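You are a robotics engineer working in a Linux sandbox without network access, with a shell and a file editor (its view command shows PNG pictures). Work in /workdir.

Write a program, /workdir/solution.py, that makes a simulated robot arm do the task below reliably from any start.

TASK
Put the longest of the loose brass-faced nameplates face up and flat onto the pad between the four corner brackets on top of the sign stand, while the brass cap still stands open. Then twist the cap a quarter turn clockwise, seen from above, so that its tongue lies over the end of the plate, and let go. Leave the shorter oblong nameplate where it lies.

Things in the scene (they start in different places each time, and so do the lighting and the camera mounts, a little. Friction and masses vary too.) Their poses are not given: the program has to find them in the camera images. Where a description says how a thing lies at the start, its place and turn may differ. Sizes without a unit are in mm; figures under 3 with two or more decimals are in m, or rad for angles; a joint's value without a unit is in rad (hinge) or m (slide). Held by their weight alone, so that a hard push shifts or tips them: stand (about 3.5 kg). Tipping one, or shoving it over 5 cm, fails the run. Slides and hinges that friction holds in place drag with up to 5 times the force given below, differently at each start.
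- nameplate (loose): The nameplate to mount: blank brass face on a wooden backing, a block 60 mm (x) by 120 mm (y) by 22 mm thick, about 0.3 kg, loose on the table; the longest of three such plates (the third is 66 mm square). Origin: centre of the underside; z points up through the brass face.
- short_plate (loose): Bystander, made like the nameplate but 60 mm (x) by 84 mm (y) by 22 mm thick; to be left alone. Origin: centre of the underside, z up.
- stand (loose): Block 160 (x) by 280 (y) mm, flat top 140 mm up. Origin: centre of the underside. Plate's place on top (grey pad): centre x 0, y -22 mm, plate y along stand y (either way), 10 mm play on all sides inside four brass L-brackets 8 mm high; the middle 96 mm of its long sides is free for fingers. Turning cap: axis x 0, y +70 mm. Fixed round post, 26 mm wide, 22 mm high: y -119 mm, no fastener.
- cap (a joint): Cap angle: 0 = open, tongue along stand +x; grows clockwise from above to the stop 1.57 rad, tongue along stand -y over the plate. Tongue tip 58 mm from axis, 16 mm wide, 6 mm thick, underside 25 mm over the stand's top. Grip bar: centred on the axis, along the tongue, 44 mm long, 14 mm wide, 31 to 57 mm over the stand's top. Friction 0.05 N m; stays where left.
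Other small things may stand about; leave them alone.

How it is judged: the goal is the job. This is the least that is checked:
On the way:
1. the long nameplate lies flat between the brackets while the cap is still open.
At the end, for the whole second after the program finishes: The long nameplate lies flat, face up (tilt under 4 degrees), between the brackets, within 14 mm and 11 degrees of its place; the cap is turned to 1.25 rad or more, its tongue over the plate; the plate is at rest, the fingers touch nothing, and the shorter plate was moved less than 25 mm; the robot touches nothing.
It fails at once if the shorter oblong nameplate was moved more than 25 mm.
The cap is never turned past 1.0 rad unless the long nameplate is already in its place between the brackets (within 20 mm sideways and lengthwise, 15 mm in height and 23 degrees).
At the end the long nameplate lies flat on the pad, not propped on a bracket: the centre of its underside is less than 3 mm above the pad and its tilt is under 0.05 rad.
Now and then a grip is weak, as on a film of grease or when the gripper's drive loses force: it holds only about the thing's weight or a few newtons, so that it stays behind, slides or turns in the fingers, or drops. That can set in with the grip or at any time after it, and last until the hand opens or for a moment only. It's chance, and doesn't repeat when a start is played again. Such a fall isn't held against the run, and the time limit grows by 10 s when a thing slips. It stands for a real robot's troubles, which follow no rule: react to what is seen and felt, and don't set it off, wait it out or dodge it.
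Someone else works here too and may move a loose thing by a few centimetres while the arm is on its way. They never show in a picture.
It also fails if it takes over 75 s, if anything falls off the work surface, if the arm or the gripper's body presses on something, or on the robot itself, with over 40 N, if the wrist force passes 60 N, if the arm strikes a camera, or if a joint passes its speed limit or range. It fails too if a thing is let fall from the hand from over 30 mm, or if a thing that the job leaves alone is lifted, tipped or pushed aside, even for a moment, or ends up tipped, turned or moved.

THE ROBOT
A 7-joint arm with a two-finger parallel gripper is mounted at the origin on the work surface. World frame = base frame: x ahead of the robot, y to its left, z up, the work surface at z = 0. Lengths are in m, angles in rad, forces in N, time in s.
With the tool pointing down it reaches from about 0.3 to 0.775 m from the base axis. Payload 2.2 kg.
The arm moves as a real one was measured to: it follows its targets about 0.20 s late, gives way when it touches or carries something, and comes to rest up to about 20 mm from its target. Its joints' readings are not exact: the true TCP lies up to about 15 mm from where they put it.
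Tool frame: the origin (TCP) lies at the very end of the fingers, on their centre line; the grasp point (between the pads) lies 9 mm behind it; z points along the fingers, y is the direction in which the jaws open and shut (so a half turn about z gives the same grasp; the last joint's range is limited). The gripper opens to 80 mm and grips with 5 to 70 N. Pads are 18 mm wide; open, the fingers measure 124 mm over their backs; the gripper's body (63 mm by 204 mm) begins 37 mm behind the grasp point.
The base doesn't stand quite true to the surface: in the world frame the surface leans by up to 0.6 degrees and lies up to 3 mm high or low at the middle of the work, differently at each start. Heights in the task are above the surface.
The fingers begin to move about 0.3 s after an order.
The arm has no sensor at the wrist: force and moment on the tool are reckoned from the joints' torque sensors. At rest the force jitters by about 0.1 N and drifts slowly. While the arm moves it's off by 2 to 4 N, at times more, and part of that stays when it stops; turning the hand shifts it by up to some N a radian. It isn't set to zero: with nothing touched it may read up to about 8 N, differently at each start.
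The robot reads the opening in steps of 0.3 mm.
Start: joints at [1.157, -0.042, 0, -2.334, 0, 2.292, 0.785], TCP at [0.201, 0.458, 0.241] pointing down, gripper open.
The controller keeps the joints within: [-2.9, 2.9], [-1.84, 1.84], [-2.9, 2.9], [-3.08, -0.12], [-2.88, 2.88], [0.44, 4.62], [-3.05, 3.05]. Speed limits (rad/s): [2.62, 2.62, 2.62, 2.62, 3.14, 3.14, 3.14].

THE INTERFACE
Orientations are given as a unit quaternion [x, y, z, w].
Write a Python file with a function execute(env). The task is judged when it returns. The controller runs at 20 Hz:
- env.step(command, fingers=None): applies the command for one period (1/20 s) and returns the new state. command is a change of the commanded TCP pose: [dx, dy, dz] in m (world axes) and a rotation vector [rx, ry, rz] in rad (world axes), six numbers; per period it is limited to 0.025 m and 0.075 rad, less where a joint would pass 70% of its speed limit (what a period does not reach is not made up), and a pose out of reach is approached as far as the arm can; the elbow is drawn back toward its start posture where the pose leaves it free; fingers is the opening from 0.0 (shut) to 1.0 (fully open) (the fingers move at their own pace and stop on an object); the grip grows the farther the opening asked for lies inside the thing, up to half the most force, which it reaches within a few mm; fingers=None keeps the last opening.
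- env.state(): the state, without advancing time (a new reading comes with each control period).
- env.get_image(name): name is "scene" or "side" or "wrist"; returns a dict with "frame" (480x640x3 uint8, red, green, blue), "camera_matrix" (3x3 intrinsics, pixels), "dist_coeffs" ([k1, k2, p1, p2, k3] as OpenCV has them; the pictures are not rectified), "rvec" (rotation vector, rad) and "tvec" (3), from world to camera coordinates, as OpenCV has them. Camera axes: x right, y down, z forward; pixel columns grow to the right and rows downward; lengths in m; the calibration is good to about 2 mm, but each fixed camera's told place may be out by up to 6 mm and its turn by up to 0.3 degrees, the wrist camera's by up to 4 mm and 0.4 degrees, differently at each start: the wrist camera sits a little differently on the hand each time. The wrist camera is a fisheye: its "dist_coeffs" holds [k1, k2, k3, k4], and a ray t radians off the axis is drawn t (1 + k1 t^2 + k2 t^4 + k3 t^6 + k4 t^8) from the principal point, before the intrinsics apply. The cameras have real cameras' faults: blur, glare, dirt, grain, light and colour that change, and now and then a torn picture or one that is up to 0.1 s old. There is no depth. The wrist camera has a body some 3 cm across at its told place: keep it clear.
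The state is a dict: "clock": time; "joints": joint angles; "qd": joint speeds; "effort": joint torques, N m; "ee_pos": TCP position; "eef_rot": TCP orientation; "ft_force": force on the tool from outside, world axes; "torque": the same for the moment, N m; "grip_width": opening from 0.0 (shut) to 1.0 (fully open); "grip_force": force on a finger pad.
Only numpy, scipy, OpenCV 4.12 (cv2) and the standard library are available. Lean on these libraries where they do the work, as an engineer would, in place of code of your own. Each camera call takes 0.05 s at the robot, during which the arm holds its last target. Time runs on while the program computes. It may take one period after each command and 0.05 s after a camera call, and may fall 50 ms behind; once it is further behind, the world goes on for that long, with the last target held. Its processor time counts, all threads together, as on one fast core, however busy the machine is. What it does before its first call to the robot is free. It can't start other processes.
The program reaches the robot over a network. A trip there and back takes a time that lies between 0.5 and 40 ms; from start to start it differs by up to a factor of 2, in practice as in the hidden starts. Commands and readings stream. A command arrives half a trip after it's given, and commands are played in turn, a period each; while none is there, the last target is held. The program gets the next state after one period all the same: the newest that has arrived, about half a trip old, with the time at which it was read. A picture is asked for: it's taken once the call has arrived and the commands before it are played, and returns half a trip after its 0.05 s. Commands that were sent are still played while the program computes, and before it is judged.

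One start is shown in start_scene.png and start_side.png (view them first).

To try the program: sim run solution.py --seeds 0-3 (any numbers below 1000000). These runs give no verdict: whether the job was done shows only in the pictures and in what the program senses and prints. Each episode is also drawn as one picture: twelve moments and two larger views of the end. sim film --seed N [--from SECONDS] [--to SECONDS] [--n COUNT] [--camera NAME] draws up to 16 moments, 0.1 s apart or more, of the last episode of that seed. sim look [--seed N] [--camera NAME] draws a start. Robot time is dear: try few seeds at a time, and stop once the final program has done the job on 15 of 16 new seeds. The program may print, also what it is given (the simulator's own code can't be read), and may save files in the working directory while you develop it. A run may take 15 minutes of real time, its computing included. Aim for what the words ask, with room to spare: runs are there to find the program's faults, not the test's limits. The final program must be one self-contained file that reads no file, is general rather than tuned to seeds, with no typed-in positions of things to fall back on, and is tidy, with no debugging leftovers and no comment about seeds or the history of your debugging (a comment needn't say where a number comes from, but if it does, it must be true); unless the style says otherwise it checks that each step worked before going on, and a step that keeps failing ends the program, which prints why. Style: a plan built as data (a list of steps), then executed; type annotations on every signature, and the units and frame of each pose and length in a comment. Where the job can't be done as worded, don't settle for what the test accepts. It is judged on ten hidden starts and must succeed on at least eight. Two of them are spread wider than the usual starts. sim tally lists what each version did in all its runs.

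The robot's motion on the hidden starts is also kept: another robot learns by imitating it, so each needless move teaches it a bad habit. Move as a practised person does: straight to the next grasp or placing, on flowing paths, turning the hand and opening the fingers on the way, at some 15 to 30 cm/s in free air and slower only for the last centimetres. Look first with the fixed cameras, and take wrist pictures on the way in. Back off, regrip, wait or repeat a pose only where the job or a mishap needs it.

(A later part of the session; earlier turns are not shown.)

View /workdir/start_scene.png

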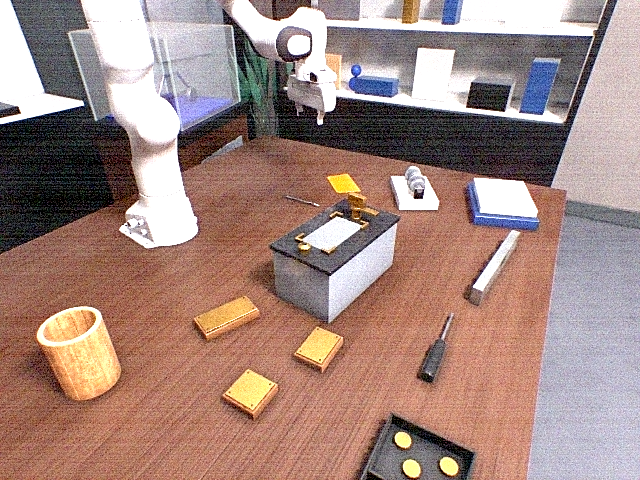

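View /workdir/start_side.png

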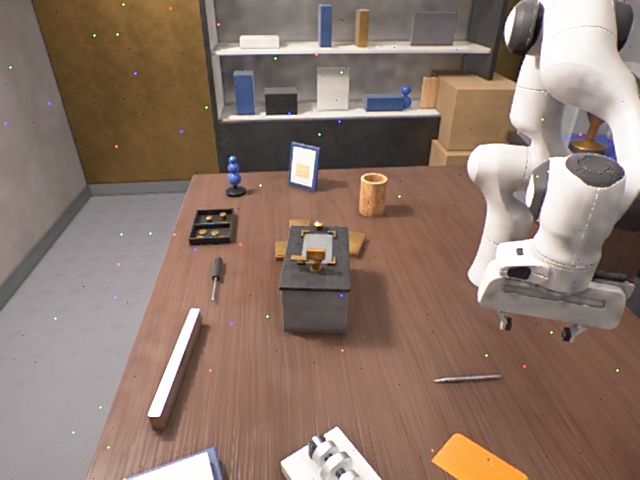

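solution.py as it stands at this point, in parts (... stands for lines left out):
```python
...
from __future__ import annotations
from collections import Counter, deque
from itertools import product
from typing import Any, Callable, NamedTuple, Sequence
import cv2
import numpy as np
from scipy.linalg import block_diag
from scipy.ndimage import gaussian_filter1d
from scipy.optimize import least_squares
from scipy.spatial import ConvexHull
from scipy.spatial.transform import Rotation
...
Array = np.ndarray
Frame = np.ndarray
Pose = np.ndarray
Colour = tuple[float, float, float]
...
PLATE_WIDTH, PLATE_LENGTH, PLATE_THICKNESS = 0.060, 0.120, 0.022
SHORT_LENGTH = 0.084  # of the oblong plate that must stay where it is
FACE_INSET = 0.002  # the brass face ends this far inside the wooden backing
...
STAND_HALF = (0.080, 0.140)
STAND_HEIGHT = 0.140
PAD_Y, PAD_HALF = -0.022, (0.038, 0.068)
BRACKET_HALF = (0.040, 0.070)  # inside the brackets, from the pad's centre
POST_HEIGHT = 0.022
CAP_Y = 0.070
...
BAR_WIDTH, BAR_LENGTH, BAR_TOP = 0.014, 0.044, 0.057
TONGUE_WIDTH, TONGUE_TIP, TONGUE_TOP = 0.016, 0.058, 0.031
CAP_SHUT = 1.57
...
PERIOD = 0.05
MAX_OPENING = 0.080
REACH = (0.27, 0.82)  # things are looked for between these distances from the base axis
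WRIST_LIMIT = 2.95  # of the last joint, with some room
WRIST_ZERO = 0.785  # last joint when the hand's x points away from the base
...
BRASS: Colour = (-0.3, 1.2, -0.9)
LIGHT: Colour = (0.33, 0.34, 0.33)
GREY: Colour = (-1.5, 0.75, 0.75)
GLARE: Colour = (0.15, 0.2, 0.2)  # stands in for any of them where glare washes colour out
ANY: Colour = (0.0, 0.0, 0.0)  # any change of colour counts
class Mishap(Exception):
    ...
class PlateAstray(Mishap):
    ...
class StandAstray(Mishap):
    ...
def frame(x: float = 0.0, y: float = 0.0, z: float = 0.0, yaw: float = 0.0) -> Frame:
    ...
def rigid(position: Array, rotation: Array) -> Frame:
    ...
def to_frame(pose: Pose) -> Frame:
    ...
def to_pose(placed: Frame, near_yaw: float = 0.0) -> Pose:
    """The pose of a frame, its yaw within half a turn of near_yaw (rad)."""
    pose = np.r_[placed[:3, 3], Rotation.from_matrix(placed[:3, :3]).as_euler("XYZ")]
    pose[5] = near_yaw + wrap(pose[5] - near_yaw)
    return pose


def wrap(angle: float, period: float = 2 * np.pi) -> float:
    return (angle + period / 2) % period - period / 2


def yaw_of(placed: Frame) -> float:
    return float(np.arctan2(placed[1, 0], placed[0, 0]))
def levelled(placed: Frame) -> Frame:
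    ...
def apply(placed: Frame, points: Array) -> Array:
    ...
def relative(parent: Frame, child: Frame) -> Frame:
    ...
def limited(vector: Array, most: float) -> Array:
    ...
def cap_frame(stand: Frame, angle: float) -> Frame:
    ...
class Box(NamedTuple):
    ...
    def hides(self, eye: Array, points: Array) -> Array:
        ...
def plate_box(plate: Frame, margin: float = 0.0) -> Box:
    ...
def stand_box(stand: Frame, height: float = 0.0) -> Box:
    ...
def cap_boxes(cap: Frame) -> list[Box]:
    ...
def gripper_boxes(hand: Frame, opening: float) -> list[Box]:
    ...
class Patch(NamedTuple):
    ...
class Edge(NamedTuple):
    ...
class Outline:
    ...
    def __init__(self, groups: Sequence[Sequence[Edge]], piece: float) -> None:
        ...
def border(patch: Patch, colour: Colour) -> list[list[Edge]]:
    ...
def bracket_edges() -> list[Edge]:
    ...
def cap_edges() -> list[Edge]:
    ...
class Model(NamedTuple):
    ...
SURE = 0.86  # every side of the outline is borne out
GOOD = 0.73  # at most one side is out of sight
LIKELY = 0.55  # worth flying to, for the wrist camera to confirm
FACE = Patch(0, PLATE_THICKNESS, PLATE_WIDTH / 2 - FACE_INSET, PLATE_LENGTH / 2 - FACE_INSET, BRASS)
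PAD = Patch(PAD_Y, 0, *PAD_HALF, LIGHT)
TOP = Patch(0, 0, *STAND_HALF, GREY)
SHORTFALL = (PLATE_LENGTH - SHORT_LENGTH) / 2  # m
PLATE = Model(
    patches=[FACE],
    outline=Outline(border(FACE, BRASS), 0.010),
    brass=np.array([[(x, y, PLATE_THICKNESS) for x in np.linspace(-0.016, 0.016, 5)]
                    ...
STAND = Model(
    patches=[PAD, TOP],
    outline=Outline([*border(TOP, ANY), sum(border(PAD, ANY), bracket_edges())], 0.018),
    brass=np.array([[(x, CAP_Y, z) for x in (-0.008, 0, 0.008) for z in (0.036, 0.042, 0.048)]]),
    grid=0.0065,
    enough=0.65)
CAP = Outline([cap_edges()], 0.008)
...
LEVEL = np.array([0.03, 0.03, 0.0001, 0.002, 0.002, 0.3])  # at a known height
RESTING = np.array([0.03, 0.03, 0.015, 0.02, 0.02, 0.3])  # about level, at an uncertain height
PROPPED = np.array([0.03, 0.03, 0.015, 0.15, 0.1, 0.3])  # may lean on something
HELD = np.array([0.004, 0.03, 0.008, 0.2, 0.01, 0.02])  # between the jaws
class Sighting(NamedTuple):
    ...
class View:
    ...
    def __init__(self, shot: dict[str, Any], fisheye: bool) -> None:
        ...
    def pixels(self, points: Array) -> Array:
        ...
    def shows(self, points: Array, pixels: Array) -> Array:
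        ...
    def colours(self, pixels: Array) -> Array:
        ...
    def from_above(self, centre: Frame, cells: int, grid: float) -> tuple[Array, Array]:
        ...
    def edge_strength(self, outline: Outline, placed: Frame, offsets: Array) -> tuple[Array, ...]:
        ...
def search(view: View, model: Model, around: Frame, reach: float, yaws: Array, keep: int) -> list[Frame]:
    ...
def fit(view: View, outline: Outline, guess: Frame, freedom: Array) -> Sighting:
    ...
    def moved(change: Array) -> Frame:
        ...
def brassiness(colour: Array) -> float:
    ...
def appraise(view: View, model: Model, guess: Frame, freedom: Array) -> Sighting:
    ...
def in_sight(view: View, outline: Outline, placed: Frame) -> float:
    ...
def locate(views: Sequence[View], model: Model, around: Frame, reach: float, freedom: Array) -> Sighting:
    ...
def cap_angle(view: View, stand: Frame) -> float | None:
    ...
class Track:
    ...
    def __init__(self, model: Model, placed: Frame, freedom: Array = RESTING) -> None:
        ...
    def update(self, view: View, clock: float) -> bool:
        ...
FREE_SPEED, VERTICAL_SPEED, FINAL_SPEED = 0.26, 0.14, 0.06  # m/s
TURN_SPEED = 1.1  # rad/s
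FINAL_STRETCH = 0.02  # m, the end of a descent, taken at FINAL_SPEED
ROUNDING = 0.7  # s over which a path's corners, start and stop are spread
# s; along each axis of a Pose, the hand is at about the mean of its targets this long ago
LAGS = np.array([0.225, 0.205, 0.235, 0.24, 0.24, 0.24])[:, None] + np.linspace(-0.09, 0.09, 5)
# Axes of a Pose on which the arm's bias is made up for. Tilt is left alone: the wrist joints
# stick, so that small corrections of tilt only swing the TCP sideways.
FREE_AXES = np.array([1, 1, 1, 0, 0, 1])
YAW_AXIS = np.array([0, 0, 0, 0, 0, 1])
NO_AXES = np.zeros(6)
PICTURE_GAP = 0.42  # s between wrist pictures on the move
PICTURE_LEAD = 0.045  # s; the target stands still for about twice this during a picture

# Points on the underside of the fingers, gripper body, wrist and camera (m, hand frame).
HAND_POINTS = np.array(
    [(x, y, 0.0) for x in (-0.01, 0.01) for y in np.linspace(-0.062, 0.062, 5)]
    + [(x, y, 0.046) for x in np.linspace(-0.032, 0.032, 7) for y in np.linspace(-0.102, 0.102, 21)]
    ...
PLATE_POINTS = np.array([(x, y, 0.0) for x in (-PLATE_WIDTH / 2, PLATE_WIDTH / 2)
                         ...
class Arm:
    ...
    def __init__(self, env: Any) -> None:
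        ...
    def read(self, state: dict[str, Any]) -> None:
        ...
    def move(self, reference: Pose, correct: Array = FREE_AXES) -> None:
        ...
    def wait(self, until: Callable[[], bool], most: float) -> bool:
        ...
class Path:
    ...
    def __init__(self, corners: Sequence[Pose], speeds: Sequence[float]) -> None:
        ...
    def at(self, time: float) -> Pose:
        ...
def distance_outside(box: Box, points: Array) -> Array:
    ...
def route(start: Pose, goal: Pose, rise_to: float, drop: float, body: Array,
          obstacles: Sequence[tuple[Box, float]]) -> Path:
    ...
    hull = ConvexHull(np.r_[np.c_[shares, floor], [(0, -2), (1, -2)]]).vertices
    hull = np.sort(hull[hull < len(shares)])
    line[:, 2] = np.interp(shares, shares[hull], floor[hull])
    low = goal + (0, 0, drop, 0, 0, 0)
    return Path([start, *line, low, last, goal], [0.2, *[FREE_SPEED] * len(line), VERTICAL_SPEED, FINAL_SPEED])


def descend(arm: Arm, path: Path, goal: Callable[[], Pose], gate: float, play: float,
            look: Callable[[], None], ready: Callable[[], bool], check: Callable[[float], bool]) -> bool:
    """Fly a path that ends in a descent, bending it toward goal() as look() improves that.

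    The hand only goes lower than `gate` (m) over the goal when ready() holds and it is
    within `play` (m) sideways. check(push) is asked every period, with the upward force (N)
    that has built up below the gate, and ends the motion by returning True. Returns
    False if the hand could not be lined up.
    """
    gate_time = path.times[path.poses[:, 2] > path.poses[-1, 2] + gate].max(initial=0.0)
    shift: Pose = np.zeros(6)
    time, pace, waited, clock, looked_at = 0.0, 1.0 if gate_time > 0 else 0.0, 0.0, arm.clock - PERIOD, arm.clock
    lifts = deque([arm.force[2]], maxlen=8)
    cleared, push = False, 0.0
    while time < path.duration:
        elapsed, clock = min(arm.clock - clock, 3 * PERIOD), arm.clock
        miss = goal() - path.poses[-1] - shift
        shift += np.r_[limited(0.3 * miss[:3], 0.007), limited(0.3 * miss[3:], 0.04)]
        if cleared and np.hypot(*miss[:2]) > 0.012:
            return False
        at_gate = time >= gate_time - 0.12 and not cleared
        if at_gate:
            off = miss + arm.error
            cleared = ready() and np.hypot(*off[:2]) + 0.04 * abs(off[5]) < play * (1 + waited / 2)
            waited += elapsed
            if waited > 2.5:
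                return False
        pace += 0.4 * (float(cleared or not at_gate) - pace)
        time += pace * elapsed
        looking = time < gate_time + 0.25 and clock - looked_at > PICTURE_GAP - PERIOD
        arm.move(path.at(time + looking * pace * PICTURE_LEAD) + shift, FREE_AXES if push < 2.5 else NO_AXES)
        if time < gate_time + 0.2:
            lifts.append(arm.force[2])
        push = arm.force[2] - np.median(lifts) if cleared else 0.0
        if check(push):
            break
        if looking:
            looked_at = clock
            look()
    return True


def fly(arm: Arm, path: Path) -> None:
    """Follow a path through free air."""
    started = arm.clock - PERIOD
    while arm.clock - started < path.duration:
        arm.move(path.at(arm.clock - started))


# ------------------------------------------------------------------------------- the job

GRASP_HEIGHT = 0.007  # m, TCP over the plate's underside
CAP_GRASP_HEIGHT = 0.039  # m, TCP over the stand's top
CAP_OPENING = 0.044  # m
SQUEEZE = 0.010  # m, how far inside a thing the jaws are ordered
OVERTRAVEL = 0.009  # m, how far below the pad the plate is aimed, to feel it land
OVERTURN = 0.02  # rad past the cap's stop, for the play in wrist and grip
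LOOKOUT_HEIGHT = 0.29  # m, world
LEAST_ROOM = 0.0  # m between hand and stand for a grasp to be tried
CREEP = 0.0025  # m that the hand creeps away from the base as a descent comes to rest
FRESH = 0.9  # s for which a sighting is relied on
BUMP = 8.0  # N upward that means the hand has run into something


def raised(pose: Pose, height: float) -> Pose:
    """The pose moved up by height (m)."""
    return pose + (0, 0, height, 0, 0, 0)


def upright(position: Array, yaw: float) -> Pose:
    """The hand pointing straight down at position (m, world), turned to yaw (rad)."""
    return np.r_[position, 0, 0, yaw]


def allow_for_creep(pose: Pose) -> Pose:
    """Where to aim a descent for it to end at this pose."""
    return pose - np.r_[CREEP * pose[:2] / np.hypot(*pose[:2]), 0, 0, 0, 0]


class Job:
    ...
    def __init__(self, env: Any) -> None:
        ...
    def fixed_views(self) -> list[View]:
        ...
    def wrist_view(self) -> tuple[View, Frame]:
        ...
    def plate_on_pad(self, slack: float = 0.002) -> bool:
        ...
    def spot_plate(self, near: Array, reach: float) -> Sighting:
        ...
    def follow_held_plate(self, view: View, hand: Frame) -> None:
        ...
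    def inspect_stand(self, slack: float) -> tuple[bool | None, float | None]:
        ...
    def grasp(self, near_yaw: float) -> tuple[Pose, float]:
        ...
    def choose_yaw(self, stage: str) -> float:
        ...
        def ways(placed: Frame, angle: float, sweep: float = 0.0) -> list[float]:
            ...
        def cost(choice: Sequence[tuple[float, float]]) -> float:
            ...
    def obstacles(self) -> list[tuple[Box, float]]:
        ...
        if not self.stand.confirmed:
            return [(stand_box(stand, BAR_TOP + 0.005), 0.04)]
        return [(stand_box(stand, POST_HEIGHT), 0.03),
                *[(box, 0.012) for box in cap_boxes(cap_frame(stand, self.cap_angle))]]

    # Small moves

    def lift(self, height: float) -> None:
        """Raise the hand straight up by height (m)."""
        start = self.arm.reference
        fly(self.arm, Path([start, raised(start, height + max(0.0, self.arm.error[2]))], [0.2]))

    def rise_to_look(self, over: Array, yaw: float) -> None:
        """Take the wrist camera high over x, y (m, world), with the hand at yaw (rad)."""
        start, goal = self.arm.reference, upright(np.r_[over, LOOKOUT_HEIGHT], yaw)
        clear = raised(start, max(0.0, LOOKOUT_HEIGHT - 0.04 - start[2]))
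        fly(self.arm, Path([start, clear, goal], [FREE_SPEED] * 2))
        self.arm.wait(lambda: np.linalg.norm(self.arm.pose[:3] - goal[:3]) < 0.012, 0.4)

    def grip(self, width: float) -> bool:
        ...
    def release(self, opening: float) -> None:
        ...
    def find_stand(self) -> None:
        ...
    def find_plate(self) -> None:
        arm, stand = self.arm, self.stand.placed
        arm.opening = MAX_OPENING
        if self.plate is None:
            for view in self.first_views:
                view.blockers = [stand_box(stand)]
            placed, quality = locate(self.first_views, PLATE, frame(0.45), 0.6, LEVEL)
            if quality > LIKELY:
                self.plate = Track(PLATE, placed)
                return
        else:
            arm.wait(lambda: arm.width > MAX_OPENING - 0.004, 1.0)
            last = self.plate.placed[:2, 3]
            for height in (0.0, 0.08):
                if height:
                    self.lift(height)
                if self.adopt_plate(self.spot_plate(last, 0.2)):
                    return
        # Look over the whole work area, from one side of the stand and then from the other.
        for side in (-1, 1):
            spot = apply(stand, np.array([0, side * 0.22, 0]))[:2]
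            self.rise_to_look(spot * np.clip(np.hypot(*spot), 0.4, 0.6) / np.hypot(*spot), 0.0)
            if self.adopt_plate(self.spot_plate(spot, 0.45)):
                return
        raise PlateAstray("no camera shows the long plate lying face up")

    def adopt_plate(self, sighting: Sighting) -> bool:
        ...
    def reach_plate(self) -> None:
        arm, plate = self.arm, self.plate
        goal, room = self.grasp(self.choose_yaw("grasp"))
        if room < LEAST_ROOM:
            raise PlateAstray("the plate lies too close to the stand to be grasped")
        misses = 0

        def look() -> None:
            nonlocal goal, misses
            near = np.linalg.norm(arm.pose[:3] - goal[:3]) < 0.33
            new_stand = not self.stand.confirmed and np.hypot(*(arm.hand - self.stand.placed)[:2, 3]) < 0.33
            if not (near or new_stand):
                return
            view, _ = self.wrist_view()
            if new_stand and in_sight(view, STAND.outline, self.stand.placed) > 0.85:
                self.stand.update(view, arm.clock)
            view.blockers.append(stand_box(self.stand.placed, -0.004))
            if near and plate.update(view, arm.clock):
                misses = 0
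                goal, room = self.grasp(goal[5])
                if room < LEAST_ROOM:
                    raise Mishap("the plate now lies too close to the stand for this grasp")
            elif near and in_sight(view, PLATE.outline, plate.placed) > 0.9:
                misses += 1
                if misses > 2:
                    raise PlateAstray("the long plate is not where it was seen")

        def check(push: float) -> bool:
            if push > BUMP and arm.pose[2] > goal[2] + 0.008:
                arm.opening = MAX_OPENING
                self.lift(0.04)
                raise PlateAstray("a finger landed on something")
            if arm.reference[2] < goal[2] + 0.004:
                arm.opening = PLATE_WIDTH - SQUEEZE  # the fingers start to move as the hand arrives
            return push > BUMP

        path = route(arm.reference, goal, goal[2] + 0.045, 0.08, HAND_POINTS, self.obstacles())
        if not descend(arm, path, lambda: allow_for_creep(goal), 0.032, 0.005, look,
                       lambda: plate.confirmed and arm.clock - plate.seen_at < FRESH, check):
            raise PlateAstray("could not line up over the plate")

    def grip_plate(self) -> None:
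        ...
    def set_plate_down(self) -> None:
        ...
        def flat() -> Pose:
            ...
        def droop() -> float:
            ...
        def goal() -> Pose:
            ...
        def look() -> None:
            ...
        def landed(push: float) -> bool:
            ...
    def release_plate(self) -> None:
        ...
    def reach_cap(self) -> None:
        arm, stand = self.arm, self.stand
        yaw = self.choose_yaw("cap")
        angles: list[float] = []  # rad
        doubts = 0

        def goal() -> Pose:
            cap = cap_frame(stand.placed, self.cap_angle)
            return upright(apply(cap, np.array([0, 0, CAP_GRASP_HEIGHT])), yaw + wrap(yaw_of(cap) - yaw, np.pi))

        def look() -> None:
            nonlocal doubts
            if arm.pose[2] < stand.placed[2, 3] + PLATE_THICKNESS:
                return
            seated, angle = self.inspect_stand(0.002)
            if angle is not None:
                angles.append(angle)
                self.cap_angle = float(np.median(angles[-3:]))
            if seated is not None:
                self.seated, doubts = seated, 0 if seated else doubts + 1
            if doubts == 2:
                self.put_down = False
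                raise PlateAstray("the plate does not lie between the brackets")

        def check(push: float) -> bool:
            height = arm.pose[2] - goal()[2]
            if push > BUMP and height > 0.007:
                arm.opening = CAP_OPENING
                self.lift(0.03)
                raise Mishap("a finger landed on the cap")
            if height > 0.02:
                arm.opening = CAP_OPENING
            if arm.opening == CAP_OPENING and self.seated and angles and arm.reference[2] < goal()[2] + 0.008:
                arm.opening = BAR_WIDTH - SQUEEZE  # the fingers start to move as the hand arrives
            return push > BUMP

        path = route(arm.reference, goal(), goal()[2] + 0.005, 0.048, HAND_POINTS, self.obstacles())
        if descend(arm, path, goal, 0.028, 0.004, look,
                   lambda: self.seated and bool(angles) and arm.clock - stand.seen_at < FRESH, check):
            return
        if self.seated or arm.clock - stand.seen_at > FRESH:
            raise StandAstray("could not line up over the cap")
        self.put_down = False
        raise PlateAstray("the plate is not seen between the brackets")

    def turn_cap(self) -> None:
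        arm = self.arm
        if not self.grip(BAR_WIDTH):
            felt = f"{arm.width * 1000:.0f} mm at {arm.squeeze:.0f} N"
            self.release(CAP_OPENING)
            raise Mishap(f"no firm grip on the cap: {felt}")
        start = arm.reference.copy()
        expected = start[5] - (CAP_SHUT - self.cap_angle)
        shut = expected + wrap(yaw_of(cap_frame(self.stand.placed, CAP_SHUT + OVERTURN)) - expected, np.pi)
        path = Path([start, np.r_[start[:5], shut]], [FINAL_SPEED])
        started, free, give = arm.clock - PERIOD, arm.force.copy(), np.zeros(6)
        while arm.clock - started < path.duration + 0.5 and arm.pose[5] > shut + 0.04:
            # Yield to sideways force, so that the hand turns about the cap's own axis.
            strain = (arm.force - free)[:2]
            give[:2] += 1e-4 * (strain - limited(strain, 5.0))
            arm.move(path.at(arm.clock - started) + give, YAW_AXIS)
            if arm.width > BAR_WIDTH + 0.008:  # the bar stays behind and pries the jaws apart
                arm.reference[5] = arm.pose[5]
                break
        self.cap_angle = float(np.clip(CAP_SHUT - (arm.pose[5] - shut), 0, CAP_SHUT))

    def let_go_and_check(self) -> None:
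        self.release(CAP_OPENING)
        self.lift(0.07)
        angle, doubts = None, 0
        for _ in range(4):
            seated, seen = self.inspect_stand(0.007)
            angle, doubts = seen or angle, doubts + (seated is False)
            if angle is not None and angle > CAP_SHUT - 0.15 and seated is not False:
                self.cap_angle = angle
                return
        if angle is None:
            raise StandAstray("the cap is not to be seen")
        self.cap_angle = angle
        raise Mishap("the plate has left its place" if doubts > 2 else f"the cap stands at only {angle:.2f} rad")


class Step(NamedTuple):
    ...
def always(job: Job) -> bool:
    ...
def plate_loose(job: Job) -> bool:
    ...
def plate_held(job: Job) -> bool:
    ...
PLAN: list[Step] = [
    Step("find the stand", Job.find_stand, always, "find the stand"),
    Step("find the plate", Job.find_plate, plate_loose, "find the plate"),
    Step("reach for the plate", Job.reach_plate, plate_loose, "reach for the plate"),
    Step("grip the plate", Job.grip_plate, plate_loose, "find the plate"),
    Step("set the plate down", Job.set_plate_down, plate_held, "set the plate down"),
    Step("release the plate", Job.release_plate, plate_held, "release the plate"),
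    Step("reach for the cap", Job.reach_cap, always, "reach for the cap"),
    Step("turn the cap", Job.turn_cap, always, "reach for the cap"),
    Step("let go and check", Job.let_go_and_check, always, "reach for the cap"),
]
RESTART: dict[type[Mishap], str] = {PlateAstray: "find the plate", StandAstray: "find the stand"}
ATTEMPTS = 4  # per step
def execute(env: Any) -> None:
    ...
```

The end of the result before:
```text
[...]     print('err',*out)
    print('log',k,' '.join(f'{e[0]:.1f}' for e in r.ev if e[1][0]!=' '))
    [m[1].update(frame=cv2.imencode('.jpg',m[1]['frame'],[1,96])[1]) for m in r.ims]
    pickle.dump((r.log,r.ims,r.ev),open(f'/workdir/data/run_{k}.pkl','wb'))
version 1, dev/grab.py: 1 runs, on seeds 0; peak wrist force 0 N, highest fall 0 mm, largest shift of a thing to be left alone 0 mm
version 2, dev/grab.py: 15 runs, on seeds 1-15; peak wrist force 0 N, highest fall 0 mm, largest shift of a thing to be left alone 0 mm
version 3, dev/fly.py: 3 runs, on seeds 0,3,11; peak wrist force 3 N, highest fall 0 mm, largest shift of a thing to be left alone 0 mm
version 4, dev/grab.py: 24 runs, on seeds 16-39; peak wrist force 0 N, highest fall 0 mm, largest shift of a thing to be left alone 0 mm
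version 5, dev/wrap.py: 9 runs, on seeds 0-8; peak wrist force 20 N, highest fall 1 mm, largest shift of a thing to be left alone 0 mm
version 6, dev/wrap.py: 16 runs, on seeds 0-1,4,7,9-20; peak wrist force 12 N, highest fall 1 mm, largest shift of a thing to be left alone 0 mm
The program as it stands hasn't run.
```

```bash
cd /workdir && cat dev/t1.py; OMP_NUM_THREADS=1 python3 dev/t1.py 2>&1 | tail -70
```

```text
import sys,pickle,time,glob;sys.path.insert(0,'.')
from solution import *
np.set_printoptions(precision=3,suppress=True,linewidth=220)
def f(s): return f'{s.quality:.2f}{to_pose(s.placed)[[0,1,2,5]]}'
for k in [f'data/start_{k}.pkl' for k in range(16)]+sorted(glob.glob('data/more*'))+sorted(glob.glob('data/run*')):
    d=pickle.load(open(k,'rb'));t=time.process_time()
    if 'run' in k: V=[View(dict(m[1],frame=cv2.imdecode(m[1]['frame'],1)),False) for m in d[1][1:3]]
    else: V=[View(d[n][0],False) for n in('scene','side')]
    S=locate(V,STAND,frame(.45,0,.14),.4,LEVEL);t1=time.process_time()
    for v in V: v.blockers=[stand_box(S.placed)]
    P=locate(V,PLATE,frame(.45,0),.6,LEVEL)
    j=Job.__new__(Job);j.stand=Track(STAND,S.placed);j.plate=Track(PLATE,P.placed)
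    print(k[5:-4],round(time.process_time()-t,2),f(S),' | ',f(P),[(round(g[1]*1e3),round(np.hypot(*(g[0][:2]-P.placed[:2,3]))*1e3)) for g in map(j.grasp,(1.5,-1.5))])
start_0 0.4 0.82[ 0.506  0.267  0.14  -0.28 ]  |  0.81[ 0.649 -0.127  0.     0.281] [(172, 0), (212, 0)]
start_1 0.37 0.90[0.652 0.172 0.14  0.264]  |  0.78[ 0.447 -0.227 -0.     2.799] [(212, 0), (247, 0)]
start_2 0.33 0.93[ 0.617  0.127  0.14  -0.227]  |  0.78[ 0.696 -0.106 -0.     2.896] [(16, 0), (36, 0)]
start_3 0.31 0.86[0.529 0.112 0.14  0.053]  |  0.97[ 0.473 -0.404 -0.    -0.074] [(285, 0), (325, 0)]
start_4 0.34 0.86[ 0.665  0.15   0.14  -0.257]  |  0.92[ 0.434 -0.056 -0.    -0.037] [(65, 0), (65, 0)]
start_5 0.42 0.92[ 0.484  0.121  0.14  -0.116]  |  0.78[ 0.479 -0.167 -0.     2.783] [(56, 0), (92, 0)]
start_6 0.35 0.78[ 0.547  0.045  0.14  -0.088]  |  0.93[ 0.539 -0.188 -0.     0.017] [(16, 8), (45, 0)]
start_7 0.33 0.92[ 0.534  0.279  0.14  -0.186]  |  0.97[ 0.403 -0.471 -0.    -0.045] [(537, 0), (574, 0)]
start_8 0.35 0.90[0.509 0.139 0.14  0.155]  |  0.97[ 0.554 -0.301 -0.     2.657] [(213, 0), (215, 0)]
start_9 0.41 0.86[0.656 0.184 0.14  0.175]  |  0.78[ 0.559 -0.038  0.     0.743] [(8, 32), (8, 32)]
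start_10 0.31 0.87[ 0.657  0.149  0.14  -0.214]  |  0.78[ 0.557 -0.136 -0.     0.132] [(79, 0), (95, 0)]
start_11 0.21 0.91[ 0.593  0.047  0.14  -0.283]  |  0.94[ 0.544 -0.433 -0.     3.04 ] [(251, 0), (288, 0)]
start_12 0.24 0.84[ 0.591  0.197  0.14  -0.233]  |  0.94[ 0.528 -0.202 -0.     2.766] [(174, 0), (216, 0)]
start_13 0.19 0.93[ 0.446  0.194  0.14  -0.141]  |  0.97[ 0.435 -0.099 -0.     0.124] [(70, 0), (101, 0)]
start_14 0.23 0.86[0.474 0.214 0.14  0.226]  |  0.97[ 0.586 -0.131 -0.    -0.095] [(130, 0), (159, 0)]
start_15 0.24 0.86[ 0.625  0.102  0.14  -0.276]  |  0.90[ 0.579 -0.15  -0.     2.986] [(30, 0), (67, 0)]
more_3969443 0.2 0.90[ 0.433  0.237  0.14  -0.239]  |  0.97[ 0.512 -0.271 -0.     0.221] [(271, 0), (307, 0)]
more_4043328 0.45 0.64[0.54  0.181 0.14  0.084]  |  0.71[ 0.376 -0.279  0.     2.938] [(244, 0), (280, 0)]
more_4055997 0.19 0.92[ 0.574  0.034  0.14  -0.015]  |  0.95[ 0.544 -0.327 -0.     0.177] [(138, 0), (170, 0)]
more_4063891 0.23 0.79[ 0.495  0.018  0.14  -0.091]  |  0.97[ 0.613 -0.194 -0.     0.252] [(15, 24), (36, 0)]
more_4091289 0.21 0.91[ 0.664  0.017  0.14  -0.103]  |  0.90[ 0.48  -0.258  0.    -0.042] [(105, 0), (114, 0)]
more_4161260 0.2 0.87[ 0.463  0.117  0.14  -0.082]  |  0.87[ 0.408 -0.356 -0.     0.122] [(252, 0), (283, 0)]
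more_4178595 0.22 0.75[ 0.54   0.077  0.14  -0.147]  |  0.97[ 0.603 -0.242 -0.     0.193] [(86, 0), (122, 0)]
more_4179175 0.23 0.93[ 0.634  0.1    0.14  -0.072]  |  0.78[ 0.527 -0.363 -0.     0.304] [(251, 0), (262, 0)]
more_4218511 0.21 0.87[ 0.505  0.249  0.14  -0.257]  |  0.97[ 0.548 -0.324 -0.     0.099] [(333, 0), (370, 0)]
more_4236271 0.36 0.68[0.458 0.129 0.14  0.135]  |  0.84[ 0.567 -0.305 -0.     2.858] [(213, 0), (235, 0)]
more_4236645 0.21 0.89[0.529 0.095 0.14  0.114]  |  0.97[ 0.474 -0.33  -0.     2.776] [(185, 0), (223, 0)]
more_4240364 0.23 0.94[0.597 0.136 0.14  0.093]  |  0.77[ 0.573 -0.095 -0.     0.33 ] [(17, 12), (32, 0)]
more_4255075 0.22 0.86[ 0.556  0.182  0.14  -0.274]  |  0.91[ 0.42  -0.094 -0.     0.181] [(87, 0), (89, 0)]
more_4270999 0.26 0.79[ 0.458  0.13   0.14  -0.304]  |  0.84[ 0.525 -0.413 -0.     0.484] [(311, 0), (328, 0)]
more_4275389 0.33 0.70[ 0.603  0.143  0.14  -0.119]  |  0.97[ 0.61  -0.106  0.     0.118] [(23, 0), (59, 0)]
more_4318689 0.21 0.90[0.497 0.116 0.14  0.032]  |  0.94[ 0.389 -0.203  0.     2.557] [(88, 0), (133, 0)]
more_4332001 0.21 0.90[ 0.424  0.049  0.14  -0.105]  |  0.82[ 0.605 -0.103 -0.     0.49 ] [(27, 0), (27, 0)]
more_4397699 0.2 0.87[0.426 0.182 0.14  0.279]  |  0.95[ 0.542 -0.08  -0.     0.353] [(59, 0), (95, 0)]
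more_4425222 0.2 0.93[0.572 0.189 0.14  0.015]  |  0.93[ 0.494 -0.201 -0.     2.62 ] [(158, 0), (185, 0)]
more_4429034 0.35 0.69[ 0.463  0.09   0.14  -0.149]  |  0.78[ 0.46  -0.26   0.     0.061] [(123, 0), (160, 0)]
more_4499408 0.39 0.60[ 0.546  0.223  0.14  -0.254]  |  0.00[0.45 0.   0.   0.  ] [(17, 0), (43, 0)]
more_4506104 0.19 0.87[ 0.441  0.181  0.14  -0.097]  |  0.97[ 0.427 -0.14  -0.     0.326] [(103, 0), (111, 0)]
more_4611507 0.22 0.88[ 0.549  0.13   0.14  -0.005]  |  0.97[ 0.628 -0.27  -0.     0.292] [(178, 0), (213, 0)]
more_4623175 0.21 0.90[0.384 0.241 0.14  0.092]  |  0.97[ 0.641 -0.218 -0.     0.315] [(278, 0), (319, 0)]
run_4098006 0.23 0.90[ 0.593  0.047  0.14  -0.282]  |  0.93[ 0.544 -0.433 -0.     3.046] [(251, 0), (288, 0)]
run_4110465 0.19 0.89[ 0.447  0.194  0.14  -0.143]  |  0.97[ 0.437 -0.1   -0.     0.115] [(70, 0), (103, 0)]
run_4175252 0.26 0.85[ 0.665  0.151  0.14  -0.25 ]  |  0.85[ 0.433 -0.056 -0.    -0.03 ] [(65, 0), (65, 0)]
run_4179175 0.28 0.85[ 0.633  0.099  0.14  -0.066]  |  0.78[ 0.527 -0.361 -0.     0.318] [(249, 0), (258, 0)]
run_4218511 0.24 0.85[ 0.505  0.249  0.14  -0.261]  |  0.96[ 0.548 -0.325 -0.     0.11 ] [(334, 0), (370, 0)]
run_4255075 0.27 0.84[ 0.556  0.181  0.14  -0.271]  |  0.84[ 0.42  -0.094 -0.     0.192] [(86, 0), (87, 0)]
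run_4292612 0.26 0.76[ 0.506  0.267  0.14  -0.279]  |  0.80[ 0.649 -0.127  0.     0.28 ] [(172, 0), (212, 0)]
run_4320617 0.24 0.83[ 0.591  0.197  0.14  -0.235]  |  0.94[ 0.528 -0.203 -0.     2.769] [(175, 0), (216, 0)]
run_4355651 0.32 0.88[0.652 0.172 0.14  0.264]  |  0.72[ 0.447 -0.227 -0.     2.798] [(212, 0), (247, 0)]
run_4386653 0.2 0.91[ 0.534  0.279  0.14  -0.178]  |  0.92[ 0.403 -0.471 -0.    -0.052] [(537, 0), (574, 0)]
run_4504857 0.23 0.86[ 0.625  0.102  0.14  -0.272]  |  0.81[ 0.579 -0.15  -0.     2.941] [(31, 0), (68, 0)]
run_4506104 0.2 0.86[ 0.441  0.182  0.14  -0.099]  |  0.95[ 0.427 -0.139 -0.     0.32 ] [(103, 0), (111, 0)]
run_4509396 0.24 0.81[0.472 0.224 0.14  0.228]  |  0.97[ 0.586 -0.131 -0.    -0.087] [(140, 0), (170, 0)]
run_4527038 0.38 0.82[0.656 0.184 0.14  0.171]  |  0.76[ 0.559 -0.04   0.     0.74 ] [(9, 32), (9, 32)]
run_4611507 0.32 0.86[ 0.549  0.13   0.14  -0.007]  |  0.96[ 0.628 -0.27  -0.     0.295] [(178, 0), (213, 0)]
run_4640508 0.33 0.84[ 0.658  0.157  0.14  -0.228]  |  0.78[ 0.556 -0.135 -0.     0.133] [(88, 0), (101, 0)]
```

```bash
cd /workdir && python3 - <<'E'
s=open('solution.py').read()
def rep(a,b,n=1):
    global s
    assert s.count(a)==n,(a,s.count(a))
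    s=s.replace(a,b)
# move pose helpers into geometry
blk=s[s.index('def raised('):s.index('def allow_for_creep')]
s=s.replace(blk,'')
rep('def wrap(angle',blk+'def wrap(angle')
rep('''PICTURE_GAP = 0.42''','''COLLISION = 22.0  # N of change in force on the way that makes the hand back off
PICTURE_GAP = 0.42''')
# fly and lift before descend
fl=s[s.index('def fly('):s.index('# ------------------------------------------------------------------------------- the job')]
s=s.replace(fl,'')
rep('def descend(',fl+'''def lift(arm: Arm, height: float) -> None:
    """Raise the hand straight up by height (m)."""
    start = raised(arm.reference, max(0.0, arm.error[2]))
    fly(arm, Path([start, raised(start, height)], [0.2]))


def descend(''')
a=s.index('    def lift(self');b=s.index('    def rise_to_look');s=s[:a]+s[b:]
s=s.replace('self.lift(','lift(arm, ')
rep('''        self.release(CAP_OPENING)
        lift(arm, 0.07)''','''        self.release(CAP_OPENING)
        lift(self.arm, 0.07)''')
rep('''False if the hand could not be lined up.''','''False if the hand could not be lined up, or ran into something and backed off.''')
rep('''    cleared, push = False, 0.0
''','''    cleared, push, unloaded = False, 0.0, arm.force.copy()
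''')
rep('''        if check(push):
            break
''','''        if check(push):
            break
        if np.linalg.norm(arm.force - unloaded) > COLLISION:
            arm.reference = arm.pose * FREE_AXES
            lift(arm, 0.04)
            return False
''')
rep('LEAST_ROOM = 0.0  # m between hand and stand for a grasp to be tried','LEAST_ROOM = -0.003  # m between the hand, modelled with some to spare, and the stand')
rep('''        goal, room = self.grasp(self.choose_yaw("grasp"))
        if room < LEAST_ROOM:
''','''        goal, room = self.grasp(self.choose_yaw("grasp"))
        if room < LEAST_ROOM and plate.confirmed:
''')
rep('''            return
        if self.seated or arm.clock''','''            return
        arm.opening = CAP_OPENING
        if self.seated or arm.clock''')
rep('angle > CAP_SHUT - 0.15 and','angle > CAP_SHUT - 0.18 and')
open('solution.py','w').write(s)
E
sim run dev/wrap.py --seeds 21-24 | grep -v "drawn\|printed" | sed 's/peaks (forces.*limit)://'
```

```text
seed 21: ran (16.65 s, 1.35 s of it while the program computed)
   {'wrist_N': 3.46, 'joint_speed': 0.25}
    4.4 s, find the plate: no camera shows the long plate lying face up
    8.0 s, find the plate: no camera shows the long plate lying face up
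    11.6 s, find the plate: no camera shows the long plate lying face up
    15.2 s, find the plate: no camera shows the long plate lying face up
    Giving up: 'find the plate' failed 4 times.
    err
    log 4499408 0.0 0.0 4.4 8.0 11.6
seed 22: ran (17.5 s, 0.21 s of it while the program computed)
   {'wrist_N': 15.97, 'joint_speed': 0.39}
    Done at 16.1 s: plate between the brackets, cap at 1.50 rad.
    rel [ 2.3 -3.2 -3.4] [-0.3  0.1 -0.3]
    err [2.4 0.7 1.8] worst2.6 slow0 [ 3.9 -1.3  3.6] worst4.7 slow1 [2.9 1.8 1.6] worst4.5 slow8
    log 4240364 0.0 0.0 0.0 4.7 5.0 8.3 8.7 12.5 14.8
seed 23: ran (17.36 s, 0.12 s of it while the program computed)
   {'wrist_N': 10.44, 'joint_speed': 0.44}; upsets: ['nameplate was moved 27 mm at 3.0 s']
    Done at 15.9 s: plate between the brackets, cap at 1.61 rad.
    rel [ 1.9 33.7 12.5] [ -0.2   0.3 170.7]
    err [-0.1  0.5  0.5] worst4.0 slow0 [2.9 1.8 1.2] worst3.4 slow5 [ 0.1  1.7 -0.4] worst2.0 slow3
    log 3969443 0.0 0.0 0.0 4.9 5.3 9.2 9.6 12.3 14.7
seed 24: ran (18.03 s, 0.1 s of it while the program computed)
   {'wrist_N': 11.73, 'joint_speed': 0.47}; upsets: ['nameplate was moved 35 mm at 2.7 s']
    10.9 s, reach for the cap: the plate does not lie between the brackets
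    Done at 16.6 s: plate between the brackets, cap at 1.49 rad.
    rel [15.7  2.2  6. ] [ -0.1 -14.1  -0.6]
    err [ 5.7 -0.3  0.5] worst6.5 slow0 [ 6.4  1.7 18.8] worst6.6 slow3 [-0.1 -0.  -0.9] worst1.2 slow9
    log 4425222 0.0 0.0 0.0 4.5 4.8 8.5 8.9 10.9 11.7 13.0 15.4
4 run
```

```bash
cd /workdir && ls -t pics | head; cat dev/show.py; python3 dev/show.py 4499408 0 9 1 | head -60
```

View /workdir/pics/t.png

```text
film_72_24.png
film_72_23.png
film_72_22.png
film_72_21.png
t.png
film_68_20.png
film_68_19.png
film_68_18.png
film_68_17.png
film_68_16.png
import sys,pickle,numpy as np,cv2
sys.path.insert(0,'.')
from solution import *
np.set_printoptions(precision=1,suppress=True,linewidth=220,floatmode='fixed')
log,ims,ev=pickle.load(open(f'data/run_{sys.argv[1]}.pkl','rb'))
[m[1].update(frame=cv2.imdecode(m[1]['frame'],1)) for m in ims if m[1]['frame'].ndim<3]
t0,t1=(float(sys.argv[2]),float(sys.argv[3])) if len(sys.argv)>3 else (0,99);every=int(sys.argv[4]) if len(sys.argv)>4 else 2
U=np.r_[1e3,1e3,1e3,[57.3]*3];rows=[];prev=None
for i,(ph,st,ref,tg,b,e,f) in enumerate(log):
    p=to_pose(rigid(st['ee_pos'],Rotation.from_quat(st['eef_rot']).as_matrix()*(1,-1,-1)),ref[5])
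    v=0 if prev is None else np.linalg.norm(p[:3]-prev[0][:3])/max(st['clock']-prev[1],1e-3);prev=p,st['clock']
    if i%every==0: rows.append((st['clock'],f"{ph[:12]:12} {p*U} v={v:.2f} e{(e*U)[[0,1,2,5]]} b{(b*U)[:3]} F{st['ft_force']} Mz={st['torque'][2]:.2f} w={st['grip_width']*80:.1f} g={st['grip_force']:.0f}"))
rows+=[(e[0],e[1]+(str(e[2]*U) if len(e)>2 else '')) for e in ev]
for t,s in sorted(rows,key=lambda r:r[0]):
    if t0<=t<=t1: print(f'{t:.2f}',s)
W=[m for m in ims if m[0]=='wrist' and m[3] and t0<=m[3]['clock']<=t1];out=[]
for i in sorted(set(np.linspace(0,len(W)-1,min(len(W),16)).astype(int))):
    n,im,ph,j=W[i];v=View(im,True);fr=im['frame'].copy();nx=[m for m in ims if m[3] and m[3]['clock']>j['clock']];j2=nx[0][3] if nx else j
    hand=v.camera@np.linalg.inv(j['mount']);pl=hand@j2['held'] if j2['held'] is not None and j['held'] is not None else j2['plate']
    for o,P,c in ((STAND.outline,j2['stand'],(255,0,0)),(PLATE.outline,pl,(0,0,255)),(CAP,None if j2['stand'] is None else cap_frame(j2['stand'],j2['cap']),(0,255,0))):
        if P is not None:
            for q in v.pixels(apply(P,o.points[:,2])).clip(-99,999): cv2.circle(fr,tuple(q.astype(int)),1,c,-1)
    fr=np.ascontiguousarray(fr[:400,80:570]);cv2.putText(fr,f"{j['clock']:.1f} {ph}",(5,390),0,.6,(255,0,255),2);out.append(fr)
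if out:
    out+=[out[0]*0]*(-len(out)%4)
    cv2.imwrite('pics/t.png',np.vstack([np.hstack(out[i:i+4]) for i in range(0,len(out),4)])[...,::-1])
0.00 find the stand
0.00    stand q=0.25[540.6 209.2 140.0  -0.3   0.2 166.6]
0.00    stand q=0.33[544.7 225.6 140.0   0.1   0.2 -14.6]
0.00    stand q=0.77[546.0 222.6 140.0   0.3   0.6 -14.6]
0.00    stand q=0.70[546.8 225.8 140.0   0.4   1.2 -14.8]
0.00    stand q=0.30[534.0 179.3 140.0  -0.0   0.1 166.0]
0.00    stand q=0.66[526.4 150.3 140.0   0.0   0.0 166.4]
0.00    stand q=0.30[515.2 220.8 140.0   0.1  -0.4  17.2]
0.00    stand q=0.51[521.6 131.1 140.0   0.1  -0.0 166.3]
0.00 find the plate
0.00    plate q=0.29[ 101.1 -390.2   -0.0   -0.0   -0.0   39.6]
0.00    plate q=0.40[ 611.0 -177.1   -0.0    0.0   -0.0   14.1]
0.00    plate q=0.70[550.4 495.0   0.0  -0.0   0.0 119.1]
0.00    plate q=0.54[508.4 506.2  -0.0   0.0  -0.0  28.4]
0.56 find the pla [200.0 455.4 236.9  -0.5   0.2  66.3] v=0.00 e[0.0 0.0 0.0 0.0] b[0.0 0.0 0.0] F[-3.4  1.8 -0.6] Mz=-0.61 w=80.1 g=0
0.61 find the pla [200.0 455.4 236.9  -0.5   0.2  66.3] v=0.00 e[-0.0 -0.0 -0.0  0.0] b[-0.0 -0.0 -0.0] F[-3.4  1.7 -0.4] Mz=-0.61 w=80.1 g=0
0.66 find the pla [200.0 455.4 236.9  -0.5   0.2  66.3] v=0.00 e[ 0.0 -0.0 -0.0 -0.0] b[ 0.0 -0.0 -0.0] F[-3.5  1.6 -0.3] Mz=-0.61 w=80.1 g=0
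0.71 find the pla [200.7 454.9 236.8  -0.5   0.2  66.1] v=0.02 e[-0.0  0.0 -0.0  0.0] b[ 0.0  0.0 -0.0] F[-4.0  3.3 -0.9] Mz=-0.44 w=80.1 g=0
0.76 find the pla [204.1 451.9 236.6  -0.6   0.3  64.7] v=0.09 e[-1.9  8.9 -0.6 -0.2] b[-0.0  0.7 -0.1] F[-4.3  5.4 -2.2] Mz=-0.55 w=80.1 g=0
0.81 find the pla [211.5 444.5 236.8  -0.7   0.4  62.4] v=0.21 e[-8.5 22.1 -5.0  0.6] b[-0.1  2.5 -0.6] F[-3.9  5.5 -0.9] Mz=-0.57 w=80.1 g=0
0.86 find the pla [222.9 432.7 237.9  -0.8   0.5  59.5] v=0.33 e[-12.7  33.3  -9.2   0.8] b[ 0.1  5.0 -1.7] F[-3.9  5.5 -1.7] Mz=-0.73 w=80.1 g=0
0.91 find the pla [237.8 416.8 240.3  -1.0   0.6  56.9] v=0.44 e[-14.4  43.8 -12.8   0.9] b[ 0.8  8.1 -3.2] F[-3.4  4.3 -1.0] Mz=-0.58 w=80.1 g=0
0.96 find the pla [254.5 397.8 243.6  -1.1   0.6  54.3] v=0.51 e[-14.2  48.9 -15.2   1.5] b[ 2.1 11.7 -4.7] F[-2.7  3.7 -0.2] Mz=-0.58 w=80.1 g=0
1.01 find the pla [271.3 376.5 247.7  -1.2   0.6  51.7] v=0.55 e[ -6.8  40.7 -14.6   1.5] b[ 4.1 14.6 -6.0] F[-1.4  3.4  0.2] Mz=-0.68 w=80.1 g=0
1.06 find the pla [286.1 354.8 252.2  -1.2   0.7  49.4] v=0.53 e[  2.9  30.4 -11.5   0.6] b[ 6.8 16.3 -6.8] F[ 1.0  1.9 -0.2] Mz=-0.48 w=80.1 g=0
1.11 find the pla [297.9 334.1 256.7  -1.1   0.8  47.3] v=0.48 e[10.7 19.5 -8.0 -0.1] b[ 9.8 16.8 -7.0] F[0.6 0.7 0.8] Mz=-0.41 w=80.1 g=0
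1.16 find the pla [306.3 315.3 260.8  -1.0   0.9  45.3] v=0.42 e[15.4  9.6 -4.5 -0.6] b[12.5 16.2 -6.7] F[-1.4 -0.6 -0.8] Mz=-0.23 w=80.1 g=0
1.21 find the pla [311.9 298.7 264.3  -0.8   0.9  43.6] v=0.36 e[16.7  1.6 -1.4 -1.0] b[14.6 14.9 -6.1] F[-2.1  0.1 -0.1] Mz=-0.39 w=80.1 g=0
1.26 find the pla [315.3 284.5 267.2  -0.6   1.0  42.1] v=0.30 e[15.2 -4.0  1.2 -1.1] b[15.9 13.3 -5.4] F[-1.7  2.4  0.0] Mz=-0.69 w=80.1 g=0
1.31 find the pla [317.7 272.3 269.4  -0.4   1.0  40.9] v=0.25 e[11.6 -7.4  3.1 -1.0] b[16.4 11.6 -4.6] F[-2.6  1.2  0.9] Mz=-0.42 w=80.1 g=0
1.36 find the pla [319.8 261.4 270.9  -0.3   0.9  39.8] v=0.22 e[ 6.9 -8.8  4.3 -0.6] b[16.0 10.3 -3.8] F[-2.5  1.8  0.3] Mz=-0.50 w=80.1 g=0
1.41 find the pla [322.3 251.6 271.8  -0.1   0.9  38.6] v=0.20 e[ 1.9 -8.7  4.9 -0.1] b[15.0  9.3 -3.2] F[-3.0  1.4 -0.5] Mz=-0.38 w=80.1 g=0
1.46 find the pla [325.7 242.2 272.4  -0.0   0.8  37.4] v=0.20 e[-2.6 -7.7  4.8  0.4] b[13.6  8.6 -2.7] F[-2.8  2.3  0.1] Mz=-0.45 w=80.1 g=0
1.51 find the pla [330.2 232.9 272.6   0.1   0.8  36.0] v=0.21 e[-6.3 -6.2  4.4  0.7] b[12.0  8.2 -2.3] F[-2.0  3.0 -0.1] Mz=-0.52 w=80.1 g=0
1.56 find the pla [335.7 223.4 272.7   0.1   0.7  34.5] v=0.22 e[-8.9 -4.7  3.6  1.0] b[10.4  7.9 -2.1] F[-2.8  2.9 -0.7] Mz=-0.53 w=80.1 g=0
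1.61 find the pla [342.1 213.5 272.7   0.2   0.7  32.8] v=0.24 e[-10.5  -3.3   2.8   1.1] b[ 8.8  7.7 -1.9] F[-3.0  1.8  0.9] Mz=-0.28 w=80.1 g=0
1.66 find the pla [348.5 202.8 272.4   0.2   0.8  31.1] v=0.25 e[-11.2  -2.4   1.8   1.0] b[ 7.4  7.6 -1.9] F[-2.6  3.2  0.4] Mz=-0.47 w=80.1 g=0
1.71 find the pla [355.1 191.7 272.4   0.3   0.8  29.4] v=0.26 e[-11.8  -2.2   0.5   1.0] b[ 5.8  7.3 -2.1] F[-2.6  1.9 -0.3] Mz=-0.31 w=80.1 g=0
1.76 find the pla [361.9 180.4 272.9   0.4   0.8  27.7] v=0.26 e[-12.3  -2.4  -0.5   0.9] b[ 4.2  6.9 -2.4] F[-2.2  2.1 -0.8] Mz=-0.33 w=80.1 g=0
1.81 find the pla [369.1 169.1 273.9   0.6   0.7  25.9] v=0.27 e[-12.6  -2.9  -0.9   0.7] b[ 2.5  6.4 -2.7] F[-3.7  1.1 -0.5] Mz=-0.11 w=80.1 g=0
1.86 find the pla [376.6 158.1 275.3   0.8   0.5  24.1] v=0.27 e[-12.5  -3.3  -0.9   0.6] b[ 0.9  5.8 -2.8] F[-3.5  1.9 -0.3] Mz=-0.29 w=80.1 g=0
1.91 find the pla [384.4 147.4 276.9   0.9   0.4  22.3] v=0.27 e[-12.0  -3.4  -0.5   0.4] b[-0.5  5.3 -2.7] F[-3.2  2.0 -1.0] Mz=-0.31 w=80.1 g=0
1.96 find the pla [392.4 136.9 278.6   1.1   0.2  20.6] v=0.27 e[-11.3  -3.3   0.2   0.2] b[-1.8  4.9 -2.5] F[-2.4  0.9  0.3] Mz=-0.13 w=80.1 g=0
2.01 find the pla [400.6 126.5 280.3   1.1   0.0  18.8] v=0.27 e[-10.4  -3.0   0.9   0.1] b[-2.9  4.6 -2.2] F[-2.6  1.0  0.0] Mz=-0.11 w=80.1 g=0
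2.06 find the pla [408.8 116.2 281.7   1.2  -0.2  17.2] v=0.27 e[-9.3 -2.5  1.6 -0.0] b[-3.8  4.4 -1.8] F[-2.2  2.7  0.5] Mz=-0.40 w=80.1 g=0
2.11 find the pla [417.0 105.8 283.0   1.1  -0.3  15.6] v=0.27 e[-8.2 -1.9  2.1 -0.1] b[-4.6  4.2 -1.4] F[-1.5  2.0 -1.0] Mz=-0.26 w=80.1 g=0
2.16 find the pla [425.1  95.3 284.0   1.0  -0.5  14.0] v=0.27 e[-7.0 -1.4  2.3 -0.1] b[-5.2  4.2 -1.1] F[-1.8  1.7 -0.1] Mz=-0.18 w=80.1 g=0
2.21 find the pla [433.2  84.7 284.8   0.8  -0.6  12.4] v=0.27 e[-6.0 -1.1  2.3 -0.1] b[-5.7  4.1 -0.8] F[-2.0  1.5  0.1] Mz=-0.12 w=80.1 g=0
2.26 find the pla [441.1  73.9 285.4   0.6  -0.6  10.9] v=0.27 e[-5.0 -0.9  2.2 -0.0] b[-6.2  4.0 -0.6] F[-3.1  1.3  0.2] Mz=-0.01 w=80.1 g=0
2.31 find the pla [448.8  63.0 285.9   0.4  -0.7   9.4] v=0.27 e[-4.1 -0.9  1.8  0.1] b[-6.5  3.9 -0.5] F[-1.8  2.3 -0.1] Mz=-0.25 w=80.1 g=0
2.36 find the pla [456.1  52.4 286.4   0.2  -0.7   7.9] v=0.26 e[-3.4 -1.2  1.4  0.2] b[-6.8  3.6 -0.4] F[-1.4  3.1  0.0] Mz=-0.41 w=80.1 g=0
2.41 find the pla [463.0  42.5 286.8   0.0  -0.7   6.4] v=0.24 e[-2.8 -1.6  0.9  0.2] b[-7.1  3.3 -0.4] F[-2.4  1.4  0.0] Mz=-0.07 w=80.1 g=0
2.46 find the pla [469.3  33.5 287.2  -0.1  -0.7   5.0] v=0.22 e[-2.3 -1.9  0.4  0.3] b[-7.3  3.0 -0.5] F[-1.4  1.5 -0.9] Mz=-0.19 w=80.1 g=0
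2.51 find the pla [474.9  25.7 287.5  -0.2  -0.7   3.8] v=0.19 e[-1.9 -2.3 -0.0  0.3] b[-7.4  2.6 -0.6] F[-1.9  1.2 -1.0] Mz=-0.13 w=80.1 g=0
2.56 find the pla [479.7  19.3 287.7  -0.3  -0.6   2.8] v=0.16 e[-1.5 -2.7 -0.5  0.3] b[-7.5  2.2 -0.7] F[-2.4  1.3 -0.3] Mz=-0.05 w=80.1 g=0
2.61 find the pla [483.8  14.3 287.7  -0.3  -0.6   2.0] v=0.13 e[-1.0 -3.0 -0.9  0.3] b[-7.6  1.7 -1.0] F[-2.4  1.0  0.9] Mz=-0.02 w=80.1 g=0
2.61    stand q=0.46[549.4 216.2 137.8   0.4  -1.6 -14.0]
2.61    stand q=0.98[562.9 210.7 143.0  -0.9  -1.0 -14.8]
2.61    plate q=0.43[554.7 142.2 192.6 -13.5   2.4 -14.8]
2.61    plate q=0.36[539.9 347.4 151.1  -1.1  -2.8  69.5]
Exception ignored on flushing sys.stdout:
BrokenPipeError: [Errno 32] Broken pipe
```

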